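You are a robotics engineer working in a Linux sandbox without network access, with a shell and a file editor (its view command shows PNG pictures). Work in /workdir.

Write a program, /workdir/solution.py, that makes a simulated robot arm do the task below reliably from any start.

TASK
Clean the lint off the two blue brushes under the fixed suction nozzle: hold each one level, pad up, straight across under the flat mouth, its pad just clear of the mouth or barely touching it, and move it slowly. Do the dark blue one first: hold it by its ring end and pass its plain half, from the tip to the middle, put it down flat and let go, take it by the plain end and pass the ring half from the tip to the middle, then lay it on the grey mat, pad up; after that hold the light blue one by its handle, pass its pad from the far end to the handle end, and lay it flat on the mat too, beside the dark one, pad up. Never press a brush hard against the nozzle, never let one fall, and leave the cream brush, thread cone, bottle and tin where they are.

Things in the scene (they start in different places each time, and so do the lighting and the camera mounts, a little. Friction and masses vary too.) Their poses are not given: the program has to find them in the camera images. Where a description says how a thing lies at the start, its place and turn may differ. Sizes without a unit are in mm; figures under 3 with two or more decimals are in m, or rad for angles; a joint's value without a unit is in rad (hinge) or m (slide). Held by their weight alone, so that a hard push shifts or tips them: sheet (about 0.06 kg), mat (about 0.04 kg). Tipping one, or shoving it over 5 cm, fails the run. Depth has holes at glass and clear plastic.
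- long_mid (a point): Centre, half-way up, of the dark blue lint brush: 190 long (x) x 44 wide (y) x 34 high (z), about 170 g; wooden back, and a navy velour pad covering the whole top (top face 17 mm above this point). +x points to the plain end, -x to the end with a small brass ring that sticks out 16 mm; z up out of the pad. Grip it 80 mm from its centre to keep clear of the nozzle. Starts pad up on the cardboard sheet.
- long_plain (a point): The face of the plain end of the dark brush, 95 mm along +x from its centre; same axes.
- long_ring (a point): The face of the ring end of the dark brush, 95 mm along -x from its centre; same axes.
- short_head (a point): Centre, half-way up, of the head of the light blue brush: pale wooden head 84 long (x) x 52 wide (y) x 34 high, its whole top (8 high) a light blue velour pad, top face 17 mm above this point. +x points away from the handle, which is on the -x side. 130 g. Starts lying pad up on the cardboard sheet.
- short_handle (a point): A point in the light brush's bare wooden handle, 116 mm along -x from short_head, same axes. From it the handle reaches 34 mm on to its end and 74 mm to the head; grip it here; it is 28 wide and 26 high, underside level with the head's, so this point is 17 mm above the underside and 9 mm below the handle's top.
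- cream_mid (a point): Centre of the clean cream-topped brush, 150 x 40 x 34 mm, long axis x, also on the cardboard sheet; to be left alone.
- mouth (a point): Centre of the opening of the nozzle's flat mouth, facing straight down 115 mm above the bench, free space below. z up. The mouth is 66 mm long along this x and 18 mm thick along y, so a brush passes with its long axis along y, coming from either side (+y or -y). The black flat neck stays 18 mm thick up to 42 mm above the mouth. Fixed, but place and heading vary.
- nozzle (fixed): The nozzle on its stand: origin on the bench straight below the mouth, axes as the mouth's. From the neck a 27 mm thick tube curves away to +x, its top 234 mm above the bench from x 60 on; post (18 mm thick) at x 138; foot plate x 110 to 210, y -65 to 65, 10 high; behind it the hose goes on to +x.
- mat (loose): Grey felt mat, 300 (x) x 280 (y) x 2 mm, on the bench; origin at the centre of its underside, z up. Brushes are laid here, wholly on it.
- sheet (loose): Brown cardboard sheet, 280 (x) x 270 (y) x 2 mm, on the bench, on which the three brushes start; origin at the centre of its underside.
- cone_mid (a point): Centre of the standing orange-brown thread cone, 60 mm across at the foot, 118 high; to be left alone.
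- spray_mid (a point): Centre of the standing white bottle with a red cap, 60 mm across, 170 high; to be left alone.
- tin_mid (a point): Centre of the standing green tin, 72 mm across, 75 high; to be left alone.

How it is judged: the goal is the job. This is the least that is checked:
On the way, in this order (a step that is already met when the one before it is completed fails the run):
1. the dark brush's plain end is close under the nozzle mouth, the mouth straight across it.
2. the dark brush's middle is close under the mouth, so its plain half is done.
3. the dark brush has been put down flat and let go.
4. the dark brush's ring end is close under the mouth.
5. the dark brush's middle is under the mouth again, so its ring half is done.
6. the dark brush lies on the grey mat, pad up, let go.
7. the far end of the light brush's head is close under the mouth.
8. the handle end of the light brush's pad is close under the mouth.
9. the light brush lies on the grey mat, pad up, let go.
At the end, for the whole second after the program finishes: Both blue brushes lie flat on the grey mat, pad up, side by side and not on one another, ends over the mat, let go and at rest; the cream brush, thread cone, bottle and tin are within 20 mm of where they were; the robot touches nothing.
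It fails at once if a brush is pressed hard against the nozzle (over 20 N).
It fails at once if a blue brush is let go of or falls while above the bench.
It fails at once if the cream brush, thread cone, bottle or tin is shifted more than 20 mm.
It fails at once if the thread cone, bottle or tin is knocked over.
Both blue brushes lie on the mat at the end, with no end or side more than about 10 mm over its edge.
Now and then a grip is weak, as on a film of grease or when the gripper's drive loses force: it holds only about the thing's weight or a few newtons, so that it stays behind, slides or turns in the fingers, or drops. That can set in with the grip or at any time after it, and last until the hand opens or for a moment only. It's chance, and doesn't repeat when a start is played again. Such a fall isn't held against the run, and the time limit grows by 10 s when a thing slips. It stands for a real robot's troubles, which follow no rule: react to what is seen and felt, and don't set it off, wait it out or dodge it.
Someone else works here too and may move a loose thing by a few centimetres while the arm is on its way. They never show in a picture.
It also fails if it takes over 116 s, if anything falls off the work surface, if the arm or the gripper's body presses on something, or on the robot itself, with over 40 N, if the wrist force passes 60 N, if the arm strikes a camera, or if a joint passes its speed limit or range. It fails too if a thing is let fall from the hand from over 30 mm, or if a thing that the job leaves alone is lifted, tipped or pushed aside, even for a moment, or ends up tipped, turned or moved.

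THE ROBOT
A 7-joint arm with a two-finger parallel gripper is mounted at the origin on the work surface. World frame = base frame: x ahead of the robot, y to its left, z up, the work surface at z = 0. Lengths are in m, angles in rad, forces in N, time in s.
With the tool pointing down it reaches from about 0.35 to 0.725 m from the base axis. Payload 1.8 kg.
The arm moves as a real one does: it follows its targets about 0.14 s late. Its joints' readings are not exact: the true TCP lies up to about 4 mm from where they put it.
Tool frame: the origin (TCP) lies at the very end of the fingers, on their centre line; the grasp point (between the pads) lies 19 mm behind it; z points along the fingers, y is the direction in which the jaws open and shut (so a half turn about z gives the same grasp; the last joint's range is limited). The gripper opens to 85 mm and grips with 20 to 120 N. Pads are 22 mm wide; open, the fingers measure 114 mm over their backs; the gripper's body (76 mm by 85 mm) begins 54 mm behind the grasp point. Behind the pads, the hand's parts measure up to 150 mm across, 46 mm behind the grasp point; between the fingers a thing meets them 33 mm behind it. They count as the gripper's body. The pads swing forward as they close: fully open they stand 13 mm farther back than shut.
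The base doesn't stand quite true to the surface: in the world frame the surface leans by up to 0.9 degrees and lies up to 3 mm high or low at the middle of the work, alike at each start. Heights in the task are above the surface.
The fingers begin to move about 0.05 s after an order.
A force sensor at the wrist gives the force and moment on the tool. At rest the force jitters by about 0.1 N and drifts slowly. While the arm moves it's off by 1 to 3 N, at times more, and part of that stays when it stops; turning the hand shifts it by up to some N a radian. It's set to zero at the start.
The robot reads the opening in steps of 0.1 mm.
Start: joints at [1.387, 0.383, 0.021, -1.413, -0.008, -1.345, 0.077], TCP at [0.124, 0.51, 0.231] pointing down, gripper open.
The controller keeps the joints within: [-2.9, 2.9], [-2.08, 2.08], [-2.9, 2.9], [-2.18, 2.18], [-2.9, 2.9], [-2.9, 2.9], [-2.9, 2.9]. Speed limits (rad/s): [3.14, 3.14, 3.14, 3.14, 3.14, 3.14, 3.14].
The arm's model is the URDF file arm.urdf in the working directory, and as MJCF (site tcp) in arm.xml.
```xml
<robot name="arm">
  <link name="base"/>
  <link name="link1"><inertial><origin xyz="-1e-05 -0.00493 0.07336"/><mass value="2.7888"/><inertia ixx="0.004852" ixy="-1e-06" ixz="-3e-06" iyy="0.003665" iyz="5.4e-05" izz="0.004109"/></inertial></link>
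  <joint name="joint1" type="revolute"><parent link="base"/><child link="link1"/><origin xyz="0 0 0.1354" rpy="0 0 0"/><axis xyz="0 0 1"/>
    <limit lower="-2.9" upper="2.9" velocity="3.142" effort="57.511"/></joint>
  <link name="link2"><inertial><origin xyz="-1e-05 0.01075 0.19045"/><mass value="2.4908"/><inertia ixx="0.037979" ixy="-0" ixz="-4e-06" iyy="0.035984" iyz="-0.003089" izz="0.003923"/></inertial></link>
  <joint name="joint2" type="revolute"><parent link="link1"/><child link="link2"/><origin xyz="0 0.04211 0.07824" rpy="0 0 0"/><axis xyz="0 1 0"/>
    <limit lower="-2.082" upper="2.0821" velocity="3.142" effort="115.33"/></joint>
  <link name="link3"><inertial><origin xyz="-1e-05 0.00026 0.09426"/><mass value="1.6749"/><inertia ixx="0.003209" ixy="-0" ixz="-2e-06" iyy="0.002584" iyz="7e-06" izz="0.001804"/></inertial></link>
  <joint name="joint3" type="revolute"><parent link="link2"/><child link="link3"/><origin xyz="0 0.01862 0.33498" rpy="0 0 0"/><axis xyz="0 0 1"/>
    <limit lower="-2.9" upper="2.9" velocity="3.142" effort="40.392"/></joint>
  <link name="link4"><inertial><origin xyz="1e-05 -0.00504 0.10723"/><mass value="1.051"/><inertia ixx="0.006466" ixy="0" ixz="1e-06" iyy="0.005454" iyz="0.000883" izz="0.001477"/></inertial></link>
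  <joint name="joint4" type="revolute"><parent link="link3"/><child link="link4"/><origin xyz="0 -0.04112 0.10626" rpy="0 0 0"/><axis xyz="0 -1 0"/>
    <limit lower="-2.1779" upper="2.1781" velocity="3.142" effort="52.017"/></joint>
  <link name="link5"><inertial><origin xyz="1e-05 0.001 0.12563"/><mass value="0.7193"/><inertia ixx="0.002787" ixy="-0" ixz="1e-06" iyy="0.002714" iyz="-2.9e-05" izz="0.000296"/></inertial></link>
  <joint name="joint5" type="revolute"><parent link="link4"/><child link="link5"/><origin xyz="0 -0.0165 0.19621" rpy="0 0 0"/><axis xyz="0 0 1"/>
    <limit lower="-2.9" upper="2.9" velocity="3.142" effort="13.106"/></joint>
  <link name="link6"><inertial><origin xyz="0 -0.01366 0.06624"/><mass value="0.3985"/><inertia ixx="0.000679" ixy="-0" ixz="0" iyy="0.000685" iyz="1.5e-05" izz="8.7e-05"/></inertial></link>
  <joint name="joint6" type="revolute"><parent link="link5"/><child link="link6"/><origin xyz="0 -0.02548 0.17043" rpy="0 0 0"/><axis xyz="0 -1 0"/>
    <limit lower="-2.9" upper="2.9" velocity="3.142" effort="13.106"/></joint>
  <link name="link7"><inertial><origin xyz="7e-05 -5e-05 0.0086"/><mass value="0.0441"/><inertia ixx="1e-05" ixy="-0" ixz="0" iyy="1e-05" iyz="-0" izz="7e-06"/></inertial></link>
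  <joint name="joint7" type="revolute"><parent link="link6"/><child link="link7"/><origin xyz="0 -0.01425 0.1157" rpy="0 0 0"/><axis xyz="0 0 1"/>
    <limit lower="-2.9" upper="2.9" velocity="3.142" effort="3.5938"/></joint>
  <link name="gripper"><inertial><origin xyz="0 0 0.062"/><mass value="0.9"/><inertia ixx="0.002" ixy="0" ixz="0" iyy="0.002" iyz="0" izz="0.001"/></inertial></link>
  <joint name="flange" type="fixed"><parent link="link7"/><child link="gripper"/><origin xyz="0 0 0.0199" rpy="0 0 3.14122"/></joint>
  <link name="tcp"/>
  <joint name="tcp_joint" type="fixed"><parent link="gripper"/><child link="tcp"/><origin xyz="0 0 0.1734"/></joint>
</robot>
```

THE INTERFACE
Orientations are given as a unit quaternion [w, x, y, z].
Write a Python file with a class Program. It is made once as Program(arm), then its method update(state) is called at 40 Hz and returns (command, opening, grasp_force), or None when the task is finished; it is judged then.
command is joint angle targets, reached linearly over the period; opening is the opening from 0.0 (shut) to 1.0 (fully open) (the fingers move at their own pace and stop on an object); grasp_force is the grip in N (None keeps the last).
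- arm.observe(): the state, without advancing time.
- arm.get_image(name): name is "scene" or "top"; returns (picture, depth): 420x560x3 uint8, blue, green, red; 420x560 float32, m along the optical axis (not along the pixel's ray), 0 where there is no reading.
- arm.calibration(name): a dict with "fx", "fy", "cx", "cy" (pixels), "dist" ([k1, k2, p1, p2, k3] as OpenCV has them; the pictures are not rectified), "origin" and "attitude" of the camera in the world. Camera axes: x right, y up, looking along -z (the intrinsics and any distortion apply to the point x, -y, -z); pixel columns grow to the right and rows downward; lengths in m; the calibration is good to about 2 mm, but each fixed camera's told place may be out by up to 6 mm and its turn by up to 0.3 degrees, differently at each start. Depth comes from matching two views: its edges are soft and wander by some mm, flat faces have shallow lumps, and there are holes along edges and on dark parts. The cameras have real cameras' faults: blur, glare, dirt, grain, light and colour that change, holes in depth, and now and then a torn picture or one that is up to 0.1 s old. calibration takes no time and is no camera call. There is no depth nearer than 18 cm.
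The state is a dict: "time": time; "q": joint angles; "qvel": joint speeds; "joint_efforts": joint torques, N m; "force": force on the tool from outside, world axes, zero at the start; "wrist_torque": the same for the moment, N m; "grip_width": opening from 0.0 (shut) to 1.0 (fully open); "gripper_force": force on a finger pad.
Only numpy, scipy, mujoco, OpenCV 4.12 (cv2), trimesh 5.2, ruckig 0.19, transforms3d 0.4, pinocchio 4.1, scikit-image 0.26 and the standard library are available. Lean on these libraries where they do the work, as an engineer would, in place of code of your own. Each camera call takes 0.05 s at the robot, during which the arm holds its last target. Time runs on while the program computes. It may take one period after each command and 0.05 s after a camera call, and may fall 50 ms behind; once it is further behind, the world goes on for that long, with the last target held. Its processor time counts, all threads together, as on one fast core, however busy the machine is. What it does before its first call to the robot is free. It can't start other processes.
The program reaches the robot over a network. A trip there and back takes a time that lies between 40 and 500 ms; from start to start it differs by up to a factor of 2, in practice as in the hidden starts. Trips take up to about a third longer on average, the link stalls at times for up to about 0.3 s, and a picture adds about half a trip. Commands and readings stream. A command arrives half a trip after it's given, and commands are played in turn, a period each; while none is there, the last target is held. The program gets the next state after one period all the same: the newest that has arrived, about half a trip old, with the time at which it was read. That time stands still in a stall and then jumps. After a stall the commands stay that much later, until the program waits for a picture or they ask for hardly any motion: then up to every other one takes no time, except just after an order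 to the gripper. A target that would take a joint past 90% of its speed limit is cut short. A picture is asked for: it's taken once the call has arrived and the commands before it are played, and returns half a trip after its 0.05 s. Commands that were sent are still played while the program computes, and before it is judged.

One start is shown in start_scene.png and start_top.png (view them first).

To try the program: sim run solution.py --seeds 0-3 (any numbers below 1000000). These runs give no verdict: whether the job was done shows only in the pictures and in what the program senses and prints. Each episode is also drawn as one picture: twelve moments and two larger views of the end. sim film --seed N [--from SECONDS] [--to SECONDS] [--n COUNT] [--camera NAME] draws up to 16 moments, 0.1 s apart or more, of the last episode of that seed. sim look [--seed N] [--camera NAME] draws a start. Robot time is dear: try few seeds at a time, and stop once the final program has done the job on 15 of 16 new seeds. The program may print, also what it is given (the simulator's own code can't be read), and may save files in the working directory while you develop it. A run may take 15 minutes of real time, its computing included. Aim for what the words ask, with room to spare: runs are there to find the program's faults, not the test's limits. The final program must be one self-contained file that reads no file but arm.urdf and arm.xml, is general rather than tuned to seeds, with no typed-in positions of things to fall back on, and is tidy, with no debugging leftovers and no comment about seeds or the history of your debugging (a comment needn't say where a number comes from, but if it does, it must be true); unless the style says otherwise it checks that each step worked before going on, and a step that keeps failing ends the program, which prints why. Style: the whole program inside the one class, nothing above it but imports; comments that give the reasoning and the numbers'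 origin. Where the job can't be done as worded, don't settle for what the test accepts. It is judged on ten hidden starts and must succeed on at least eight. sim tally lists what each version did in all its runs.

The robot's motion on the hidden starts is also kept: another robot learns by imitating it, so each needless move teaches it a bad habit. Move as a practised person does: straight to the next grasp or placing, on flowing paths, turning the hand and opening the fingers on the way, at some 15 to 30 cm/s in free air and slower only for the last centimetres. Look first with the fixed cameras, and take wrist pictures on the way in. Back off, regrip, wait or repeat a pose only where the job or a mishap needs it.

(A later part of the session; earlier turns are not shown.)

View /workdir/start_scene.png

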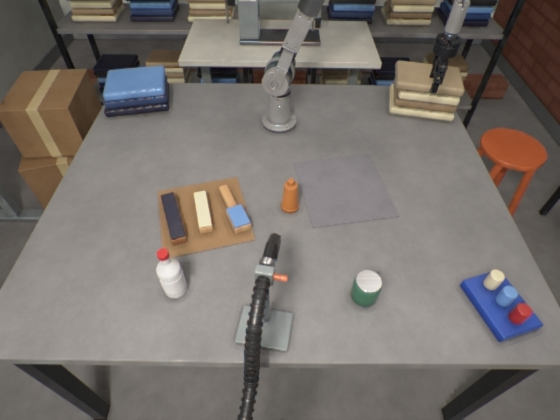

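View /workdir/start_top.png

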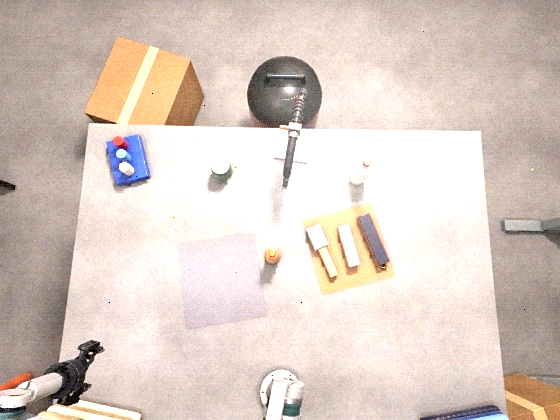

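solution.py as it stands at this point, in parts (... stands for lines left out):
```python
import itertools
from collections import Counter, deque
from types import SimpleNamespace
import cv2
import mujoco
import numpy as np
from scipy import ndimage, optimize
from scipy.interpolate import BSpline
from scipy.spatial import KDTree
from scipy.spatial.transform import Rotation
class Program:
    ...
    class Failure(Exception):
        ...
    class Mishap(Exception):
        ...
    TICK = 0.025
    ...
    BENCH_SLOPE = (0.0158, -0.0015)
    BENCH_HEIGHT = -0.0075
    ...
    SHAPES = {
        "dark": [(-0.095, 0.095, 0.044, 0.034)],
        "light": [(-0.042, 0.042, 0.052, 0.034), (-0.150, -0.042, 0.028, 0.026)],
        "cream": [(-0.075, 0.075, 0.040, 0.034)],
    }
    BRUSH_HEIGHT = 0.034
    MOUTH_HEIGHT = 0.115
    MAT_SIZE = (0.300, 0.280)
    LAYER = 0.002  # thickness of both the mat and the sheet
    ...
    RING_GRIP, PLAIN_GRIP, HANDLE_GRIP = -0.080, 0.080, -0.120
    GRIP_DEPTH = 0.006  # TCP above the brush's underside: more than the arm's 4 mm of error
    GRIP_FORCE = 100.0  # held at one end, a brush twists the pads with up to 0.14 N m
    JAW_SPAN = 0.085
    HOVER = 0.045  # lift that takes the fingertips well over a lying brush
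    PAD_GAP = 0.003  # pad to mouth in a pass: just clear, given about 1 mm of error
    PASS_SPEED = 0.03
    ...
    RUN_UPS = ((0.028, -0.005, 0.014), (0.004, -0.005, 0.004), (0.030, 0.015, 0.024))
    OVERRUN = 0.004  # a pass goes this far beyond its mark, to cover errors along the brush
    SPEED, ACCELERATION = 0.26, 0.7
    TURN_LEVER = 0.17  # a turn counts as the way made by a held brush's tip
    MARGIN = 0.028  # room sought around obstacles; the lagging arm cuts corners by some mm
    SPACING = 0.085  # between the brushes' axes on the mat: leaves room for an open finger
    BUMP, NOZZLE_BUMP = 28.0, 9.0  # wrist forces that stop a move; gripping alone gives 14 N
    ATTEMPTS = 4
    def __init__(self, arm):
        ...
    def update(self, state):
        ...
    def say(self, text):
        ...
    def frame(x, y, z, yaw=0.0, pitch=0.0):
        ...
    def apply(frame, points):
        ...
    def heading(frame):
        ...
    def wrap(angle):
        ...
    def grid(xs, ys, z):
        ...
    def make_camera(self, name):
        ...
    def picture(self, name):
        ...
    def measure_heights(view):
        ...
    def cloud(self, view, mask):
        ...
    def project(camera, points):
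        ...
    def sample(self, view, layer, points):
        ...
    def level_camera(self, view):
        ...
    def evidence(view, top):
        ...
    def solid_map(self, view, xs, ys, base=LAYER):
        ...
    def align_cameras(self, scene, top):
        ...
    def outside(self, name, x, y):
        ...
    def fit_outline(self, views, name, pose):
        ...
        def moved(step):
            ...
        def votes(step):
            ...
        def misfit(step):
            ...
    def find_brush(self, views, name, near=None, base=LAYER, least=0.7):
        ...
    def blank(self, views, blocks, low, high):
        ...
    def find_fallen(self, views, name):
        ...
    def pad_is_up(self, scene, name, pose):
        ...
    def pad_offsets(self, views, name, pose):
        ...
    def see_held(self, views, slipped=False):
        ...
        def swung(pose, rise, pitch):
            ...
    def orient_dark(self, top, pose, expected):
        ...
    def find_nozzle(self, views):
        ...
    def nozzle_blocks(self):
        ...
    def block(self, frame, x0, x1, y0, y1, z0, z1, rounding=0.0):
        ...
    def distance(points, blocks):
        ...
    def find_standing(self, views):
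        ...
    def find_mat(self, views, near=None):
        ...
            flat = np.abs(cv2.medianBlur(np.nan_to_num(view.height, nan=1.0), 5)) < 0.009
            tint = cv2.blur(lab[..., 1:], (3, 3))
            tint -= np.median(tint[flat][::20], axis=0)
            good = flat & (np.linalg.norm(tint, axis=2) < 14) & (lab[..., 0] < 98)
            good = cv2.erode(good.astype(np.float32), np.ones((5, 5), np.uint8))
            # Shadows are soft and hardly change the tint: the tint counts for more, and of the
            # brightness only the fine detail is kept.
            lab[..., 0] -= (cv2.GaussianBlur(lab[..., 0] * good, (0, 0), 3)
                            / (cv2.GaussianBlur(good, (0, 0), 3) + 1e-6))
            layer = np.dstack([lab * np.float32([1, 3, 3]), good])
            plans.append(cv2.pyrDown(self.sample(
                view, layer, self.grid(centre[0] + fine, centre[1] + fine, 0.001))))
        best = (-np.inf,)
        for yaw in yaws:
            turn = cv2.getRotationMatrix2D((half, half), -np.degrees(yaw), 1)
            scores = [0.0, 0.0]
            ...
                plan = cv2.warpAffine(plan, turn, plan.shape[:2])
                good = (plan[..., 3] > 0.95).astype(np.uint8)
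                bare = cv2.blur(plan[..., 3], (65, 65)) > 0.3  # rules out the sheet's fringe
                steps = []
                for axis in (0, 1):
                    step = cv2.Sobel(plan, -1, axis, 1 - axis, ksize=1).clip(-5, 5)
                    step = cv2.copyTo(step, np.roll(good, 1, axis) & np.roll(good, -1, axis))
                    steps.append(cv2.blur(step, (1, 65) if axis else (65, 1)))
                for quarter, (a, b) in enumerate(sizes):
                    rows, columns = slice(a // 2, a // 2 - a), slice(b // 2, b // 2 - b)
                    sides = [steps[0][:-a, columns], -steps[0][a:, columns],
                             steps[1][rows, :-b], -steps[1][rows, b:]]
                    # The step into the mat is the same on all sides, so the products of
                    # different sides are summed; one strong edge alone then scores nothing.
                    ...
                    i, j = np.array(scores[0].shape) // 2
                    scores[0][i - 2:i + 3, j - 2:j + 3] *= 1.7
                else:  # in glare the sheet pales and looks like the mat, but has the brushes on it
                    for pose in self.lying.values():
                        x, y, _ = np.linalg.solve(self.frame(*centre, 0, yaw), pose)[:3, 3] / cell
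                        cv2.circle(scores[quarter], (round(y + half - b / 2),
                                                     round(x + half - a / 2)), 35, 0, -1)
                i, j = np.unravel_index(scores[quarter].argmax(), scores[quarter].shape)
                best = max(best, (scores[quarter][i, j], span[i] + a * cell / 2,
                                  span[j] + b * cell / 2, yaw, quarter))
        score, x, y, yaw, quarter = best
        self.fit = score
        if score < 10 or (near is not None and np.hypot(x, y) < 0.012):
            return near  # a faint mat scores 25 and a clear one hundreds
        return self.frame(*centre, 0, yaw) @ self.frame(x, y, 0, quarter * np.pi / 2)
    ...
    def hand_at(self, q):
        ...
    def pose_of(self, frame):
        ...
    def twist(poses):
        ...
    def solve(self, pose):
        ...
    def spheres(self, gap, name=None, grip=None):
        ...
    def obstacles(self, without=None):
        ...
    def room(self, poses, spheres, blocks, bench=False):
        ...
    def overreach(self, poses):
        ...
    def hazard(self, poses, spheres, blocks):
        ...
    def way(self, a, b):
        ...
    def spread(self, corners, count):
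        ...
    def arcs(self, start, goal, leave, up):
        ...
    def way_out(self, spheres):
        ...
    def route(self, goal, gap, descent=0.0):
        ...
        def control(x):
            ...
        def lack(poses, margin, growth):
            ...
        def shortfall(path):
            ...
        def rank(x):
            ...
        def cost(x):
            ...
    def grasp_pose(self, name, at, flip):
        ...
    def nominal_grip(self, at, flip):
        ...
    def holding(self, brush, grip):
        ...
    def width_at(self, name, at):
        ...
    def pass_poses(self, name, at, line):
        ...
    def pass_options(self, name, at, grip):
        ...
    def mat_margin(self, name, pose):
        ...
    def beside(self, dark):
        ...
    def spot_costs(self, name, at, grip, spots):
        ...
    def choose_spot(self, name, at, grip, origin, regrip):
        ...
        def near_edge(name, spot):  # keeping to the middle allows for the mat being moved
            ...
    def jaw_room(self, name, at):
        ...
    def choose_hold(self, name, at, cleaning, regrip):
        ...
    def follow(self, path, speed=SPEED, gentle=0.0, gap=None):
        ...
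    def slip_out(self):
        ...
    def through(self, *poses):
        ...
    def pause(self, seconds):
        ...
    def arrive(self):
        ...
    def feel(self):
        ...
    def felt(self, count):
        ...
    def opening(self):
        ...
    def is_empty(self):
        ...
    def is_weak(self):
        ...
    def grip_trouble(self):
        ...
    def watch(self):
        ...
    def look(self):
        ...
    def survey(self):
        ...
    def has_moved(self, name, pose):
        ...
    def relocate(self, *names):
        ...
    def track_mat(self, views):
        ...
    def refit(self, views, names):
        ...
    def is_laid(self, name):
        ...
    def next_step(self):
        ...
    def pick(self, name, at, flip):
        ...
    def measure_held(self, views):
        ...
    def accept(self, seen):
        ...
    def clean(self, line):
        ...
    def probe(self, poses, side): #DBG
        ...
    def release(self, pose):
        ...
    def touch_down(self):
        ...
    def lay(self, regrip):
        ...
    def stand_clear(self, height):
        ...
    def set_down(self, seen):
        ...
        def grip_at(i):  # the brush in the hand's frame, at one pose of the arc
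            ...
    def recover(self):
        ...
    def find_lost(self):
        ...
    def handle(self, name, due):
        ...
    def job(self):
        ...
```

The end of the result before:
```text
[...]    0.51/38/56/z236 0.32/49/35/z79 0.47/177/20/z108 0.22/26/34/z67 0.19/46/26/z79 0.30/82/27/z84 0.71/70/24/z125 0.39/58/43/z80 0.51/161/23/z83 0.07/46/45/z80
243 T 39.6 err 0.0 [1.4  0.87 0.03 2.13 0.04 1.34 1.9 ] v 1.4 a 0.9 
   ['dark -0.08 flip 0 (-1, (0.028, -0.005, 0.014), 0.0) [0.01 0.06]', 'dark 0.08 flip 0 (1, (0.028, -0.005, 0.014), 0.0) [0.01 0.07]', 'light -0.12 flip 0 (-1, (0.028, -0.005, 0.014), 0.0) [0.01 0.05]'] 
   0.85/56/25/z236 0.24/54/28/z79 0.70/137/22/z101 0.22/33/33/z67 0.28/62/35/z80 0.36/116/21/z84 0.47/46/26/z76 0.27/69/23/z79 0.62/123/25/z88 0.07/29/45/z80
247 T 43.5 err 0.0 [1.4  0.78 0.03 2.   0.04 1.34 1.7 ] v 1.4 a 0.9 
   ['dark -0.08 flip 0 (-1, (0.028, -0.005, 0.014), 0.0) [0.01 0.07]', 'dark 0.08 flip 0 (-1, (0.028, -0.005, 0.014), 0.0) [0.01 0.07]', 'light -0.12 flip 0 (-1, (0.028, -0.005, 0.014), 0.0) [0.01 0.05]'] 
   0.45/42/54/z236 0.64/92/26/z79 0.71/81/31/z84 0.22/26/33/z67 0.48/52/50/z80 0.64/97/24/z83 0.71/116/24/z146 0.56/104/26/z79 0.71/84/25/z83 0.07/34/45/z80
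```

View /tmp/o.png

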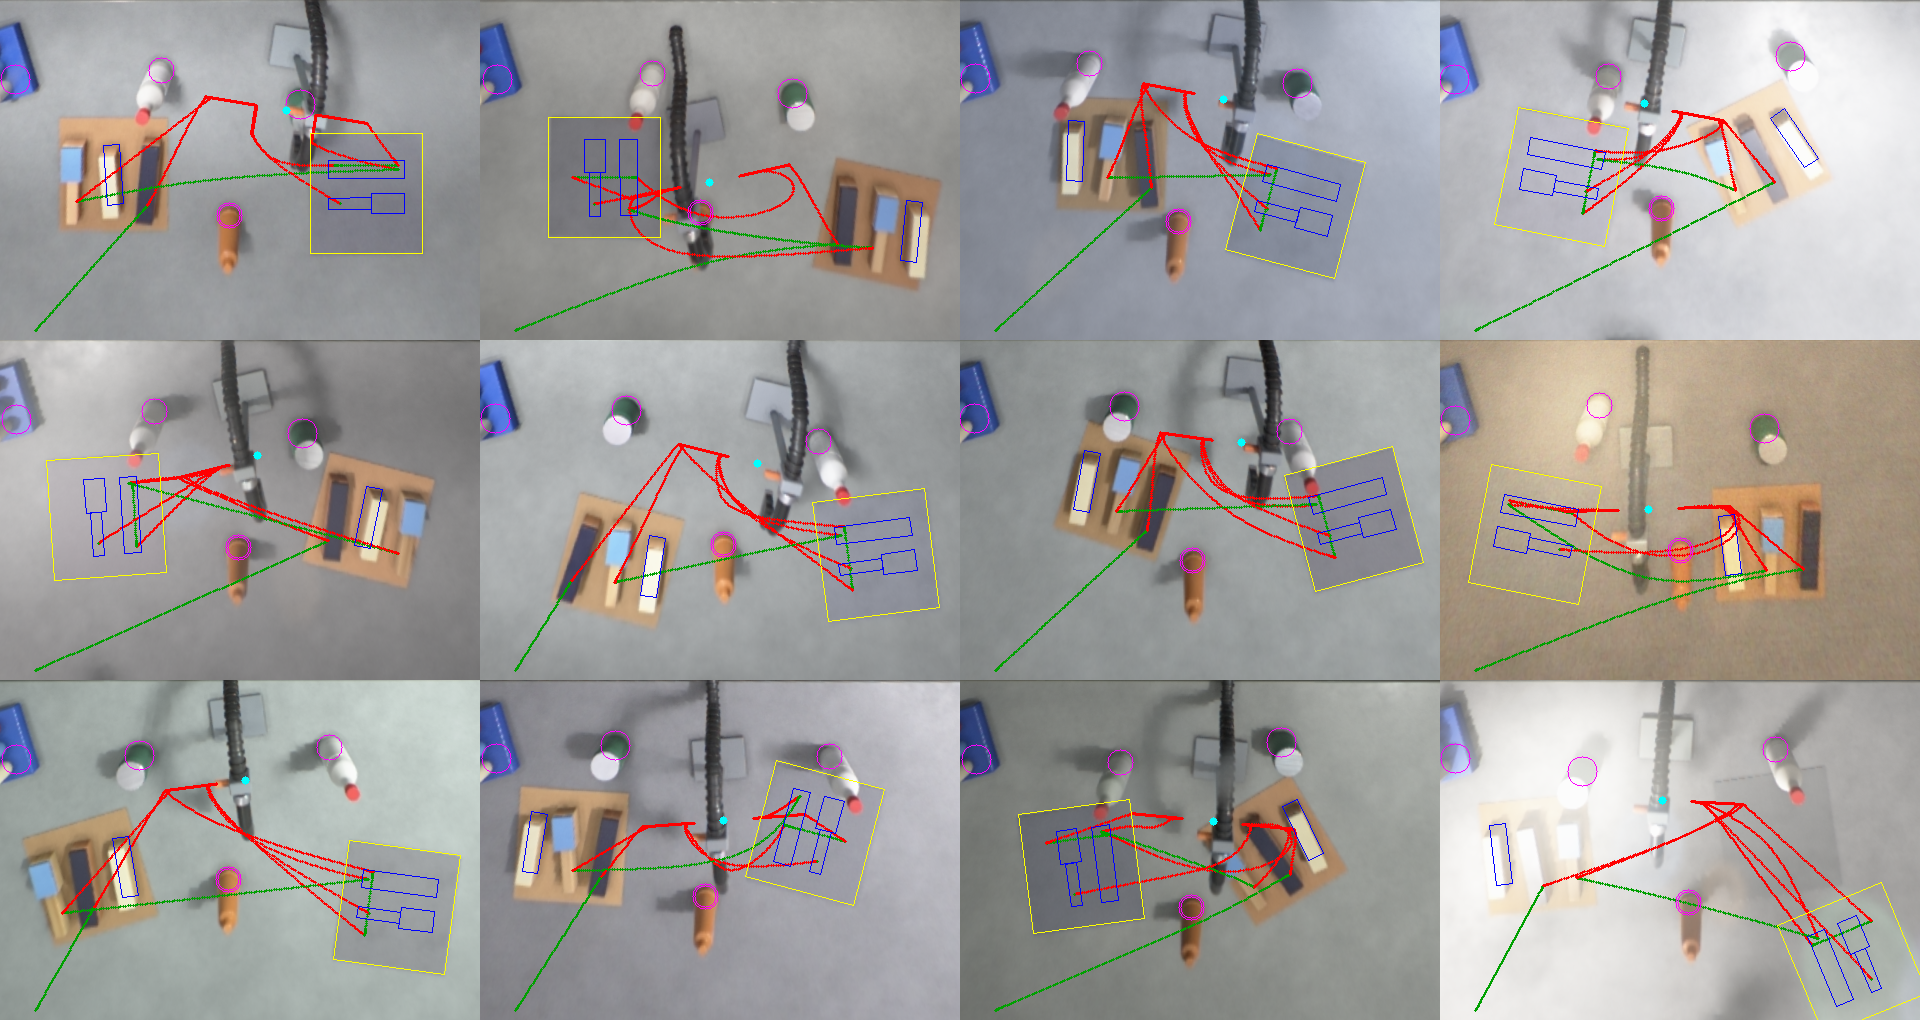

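```bash
cd /workdir; python - <<'P'
import pickle,cv2,numpy as np
d=pickle.load(open('data/s247.pkl','rb'))
cv2.imwrite('/tmp/a.png',np.vstack([np.hstack([d[n][i][0] for i in range(3)]) for n in('scene','top')]))
P
```

View /tmp/a.png

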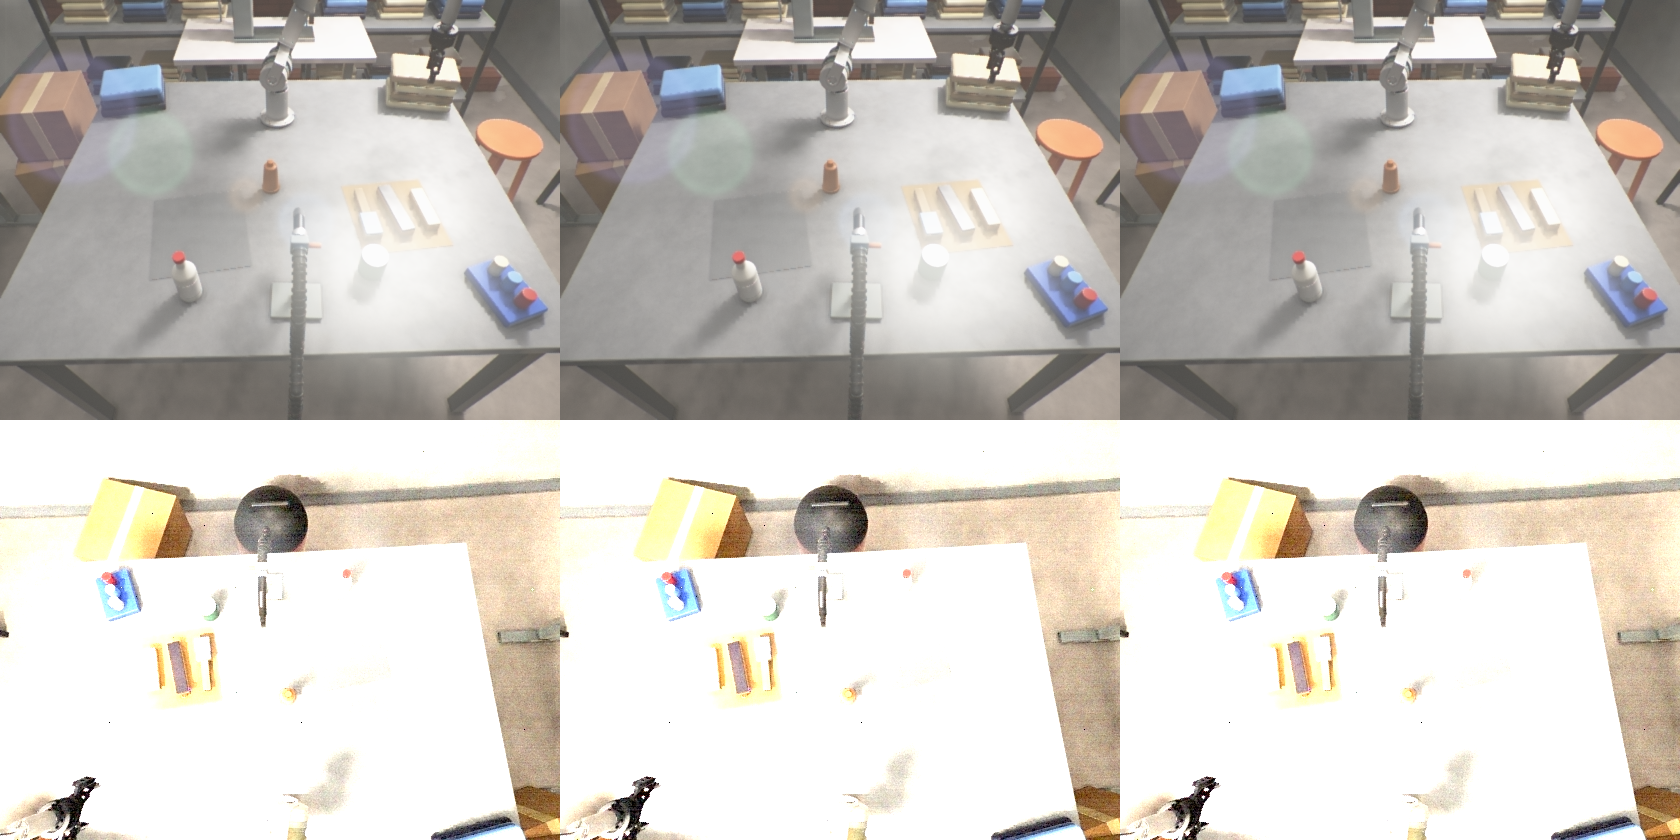

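```bash
cd /workdir; cat > dev/t14.py <<'P'
import sys,os,pickle,glob,numpy as np,cv2,re
os.chdir('/workdir');cv2.setNumThreads(1)
src=open('solution.py').read()
src=src.replace("                i, j = np.unravel_index(scores[quarter].argmax(), scores[quarter].shape)\n","""                if getattr(self,'truth',None) is not None:
                    x,y,_=np.linalg.solve(self.frame(*centre,0,yaw),self.truth)[:3,3]/cell
                    m=np.zeros(scores[quarter].shape,np.uint8);cv2.circle(m,(round(y+half-b/2),round(x+half-a/2)),8,1,-1)
                    self.tf=np.maximum(self.tf,[scores[quarter][m>0].max(),scores[quarter][m==0].max()])
                i, j = np.unravel_index(scores[quarter].argmax(), scores[quarter].shape)\n""")
HP="""            lab[..., 0] -= (cv2.GaussianBlur(lab[..., 0] * good, (0, 0), 3)
                            / (cv2.GaussianBlur(good, (0, 0), 3) + 1e-6))
"""
def hp(s,sg=3,k=1):return s.replace(HP,f"            lab -= np.float32([1,{k},{k}])*cv2.GaussianBlur(lab*good[...,None],(0,0),{sg})/(cv2.GaussianBlur(good,(0,0),{sg})[...,None]+1e-6)\n")
def w(s,k):return s.replace("np.float32([1, 3, 3])",f"np.float32([1, {k}, {k}])")
def ends(s,p):return s.replace("cv2.blur(step, (1, 65) if axis else (65, 1))",f"(cv2.blur(step, (1, 65) if axis else (65, 1))*65-{p}*33*cv2.blur(step, (1, 33) if axis else (33, 1)))/(65-{p}*33)")
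V={'base':src,'hp':hp(src),'w2':w(src,2),'hp w2':w(hp(src),2),'ends1':ends(src,1),'hp ends.7':ends(hp(src),.7),'hp ends1':ends(hp(src),1),'hp w2 ends1':w(ends(hp(src),1),2)}
C={}
for k,s in V.items():
    g={};exec(s,g);C[k]=g['Program']
print(list(V))
class Arm:
    def __init__(s,d):s.d=d;s.i=0
    def calibration(s,n):return s.d['cal'][n]
    def get_image(s,n):return s.d[n][s.i]
R=[]
for f in sorted(glob.glob('data/s*.pkl'),key=lambda f:int(f[6:-4])):
    d=pickle.load(open(f,'rb'));a=Arm(d);p=C['base'](a);p.state=d['st'];list(p.survey())
    if '247' in f:p.mat=p.frame(.585,-.275,0,.15)
    v=p.look();r=[]
    for k in C:
        p.truth=p.mat;p.tf=np.zeros(2);C[k].find_mat(p,v);r.append(p.tf)
    r=np.array(r);R.append(r[:,0]/r[:,1]);print(f[6:-4].rjust(4),*['%4.0f/%4.1f '%(x[0],x[0]/x[1]) for x in r])
print(np.round(np.sort(R,0)[:5],1))
P
python dev/t14.py
```

```text
['base', 'hp', 'w2', 'hp w2', 'ends1', 'hp ends.7', 'hp ends1', 'hp w2 ends1']
   0  557/ 6.2   292/ 6.3   382/ 6.2   244/ 6.4   544/ 6.7   292/ 6.9   291/ 7.3   244/ 7.2 
   1   59/ 3.2    30/ 3.5    38/ 3.3    26/ 3.6    61/ 3.5    28/ 3.9    27/ 2.6    22/ 2.4 
   2  304/ 5.0   119/ 4.7   204/ 5.3    83/ 5.0   309/ 4.0   125/ 5.6   131/ 4.7    86/ 4.9 
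   3  107/ 4.4    63/ 3.9    78/ 4.1    58/ 3.8   107/ 6.8    63/ 5.4    64/ 6.1    59/ 6.0 
   4  198/ 6.2   107/ 5.7   134/ 5.9    92/ 5.4   192/ 6.7   108/ 6.3   107/ 6.8    92/ 6.7 
   5   26/ 1.1     8/ 0.7    15/ 1.2     5/ 0.8    42/ 1.0    10/ 0.4    15/ 0.4     7/ 0.4 
   6  336/ 4.5   144/ 5.1   253/ 4.7    91/ 5.4   372/ 4.3   142/ 4.4   141/ 3.7    90/ 4.1 
   7  253/ 5.7   127/ 5.7   170/ 5.6   113/ 5.6   227/ 5.8   118/ 5.6   110/ 5.4    96/ 5.2 
   8  370/ 5.1   177/ 6.2   270/ 5.2   119/ 6.5   386/ 6.5   184/ 6.9   189/ 7.6   127/ 8.0 
   9   29/ 3.6     6/ 2.1    13/ 3.4     3/ 1.3    21/ 2.6     5/ 1.8     4/ 1.1     2/ 0.5 
  10  488/ 6.1   274/ 7.1   376/ 6.5   212/ 7.1   506/ 6.3   279/ 7.0   283/ 7.0   219/ 6.9 
  11  287/ 6.4   182/ 6.8   214/ 6.3   153/ 7.1   283/ 7.3   179/ 7.4   178/ 7.8   149/ 8.3 
  12  423/ 6.1   203/ 6.0   278/ 6.2   170/ 6.1   378/ 6.0   187/ 6.9   174/ 6.9   145/ 6.6 
  13  351/ 5.9   165/ 6.8   269/ 5.7    97/ 6.7   351/ 5.2   159/ 7.0   152/ 4.6    90/ 5.1 
  14  211/ 4.2   114/ 4.0   165/ 4.2    82/ 4.2   192/ 4.0   110/ 4.1   107/ 3.6    78/ 4.3 
  15  464/ 6.0   198/ 6.0   337/ 6.2   119/ 5.6   444/ 5.5   190/ 7.3   182/ 7.4   108/ 7.2 
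 105  235/ 6.2   102/ 5.2   154/ 6.3    67/ 5.4   220/ 4.3   100/ 4.7    98/ 3.8    64/ 3.5 
 210  463/ 6.4   255/ 6.8   359/ 6.5   198/ 6.9   423/ 6.2   244/ 6.9   235/ 6.6   180/ 6.3 
 214   86/ 5.5    54/ 6.1    62/ 5.7    47/ 6.2    90/ 7.5    57/ 7.1    60/ 8.0    53/ 8.0 
 219  188/ 5.8    39/ 4.9    87/ 5.9    20/ 4.7   157/ 5.6    35/ 5.6    32/ 5.5    19/ 3.4 
 223  120/ 3.0    47/ 2.3    76/ 3.3    36/ 3.3   119/ 1.8    47/ 1.8    46/ 1.1    36/ 1.4 
 225  387/ 5.8   162/ 6.3   289/ 5.5    90/ 6.2   415/ 6.5   170/ 7.1   177/ 7.8    98/ 7.7 
 228  284/ 5.5   129/ 5.8   184/ 5.5    95/ 6.4   261/ 5.6   124/ 6.8   120/ 6.8    88/ 7.6 
 231   64/ 3.5    16/ 2.0    32/ 3.4     8/ 2.2    69/ 2.8    16/ 1.6    17/ 1.2     9/ 1.4 
 237  242/ 5.7   104/ 6.4   141/ 5.9    81/ 7.0   239/ 6.3   103/ 7.1   102/ 7.5    79/ 7.8 
 239   27/ 2.5    10/ 1.7    16/ 2.1     8/ 1.6    27/ 2.2    10/ 1.5    10/ 1.3     8/ 1.3 
 243  196/ 5.0    99/ 5.5   155/ 4.9    64/ 5.6   173/ 5.1    92/ 5.7    86/ 5.9    57/ 5.8 
 247    3/ 0.3     2/ 0.4     2/ 0.5     2/ 0.4     4/ 0.4     3/ 0.5     3/ 0.5     3/ 0.5 
[[0.3 0.4 0.5 0.4 0.4 0.4 0.4 0.4]
 [1.1 0.7 1.2 0.8 1.  0.5 0.5 0.5]
 [2.5 1.7 2.1 1.3 1.8 1.5 1.1 0.5]
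 [3.  2.  3.3 1.6 2.2 1.6 1.1 1.3]
 [3.2 2.1 3.3 2.2 2.6 1.8 1.2 1.4]]
```

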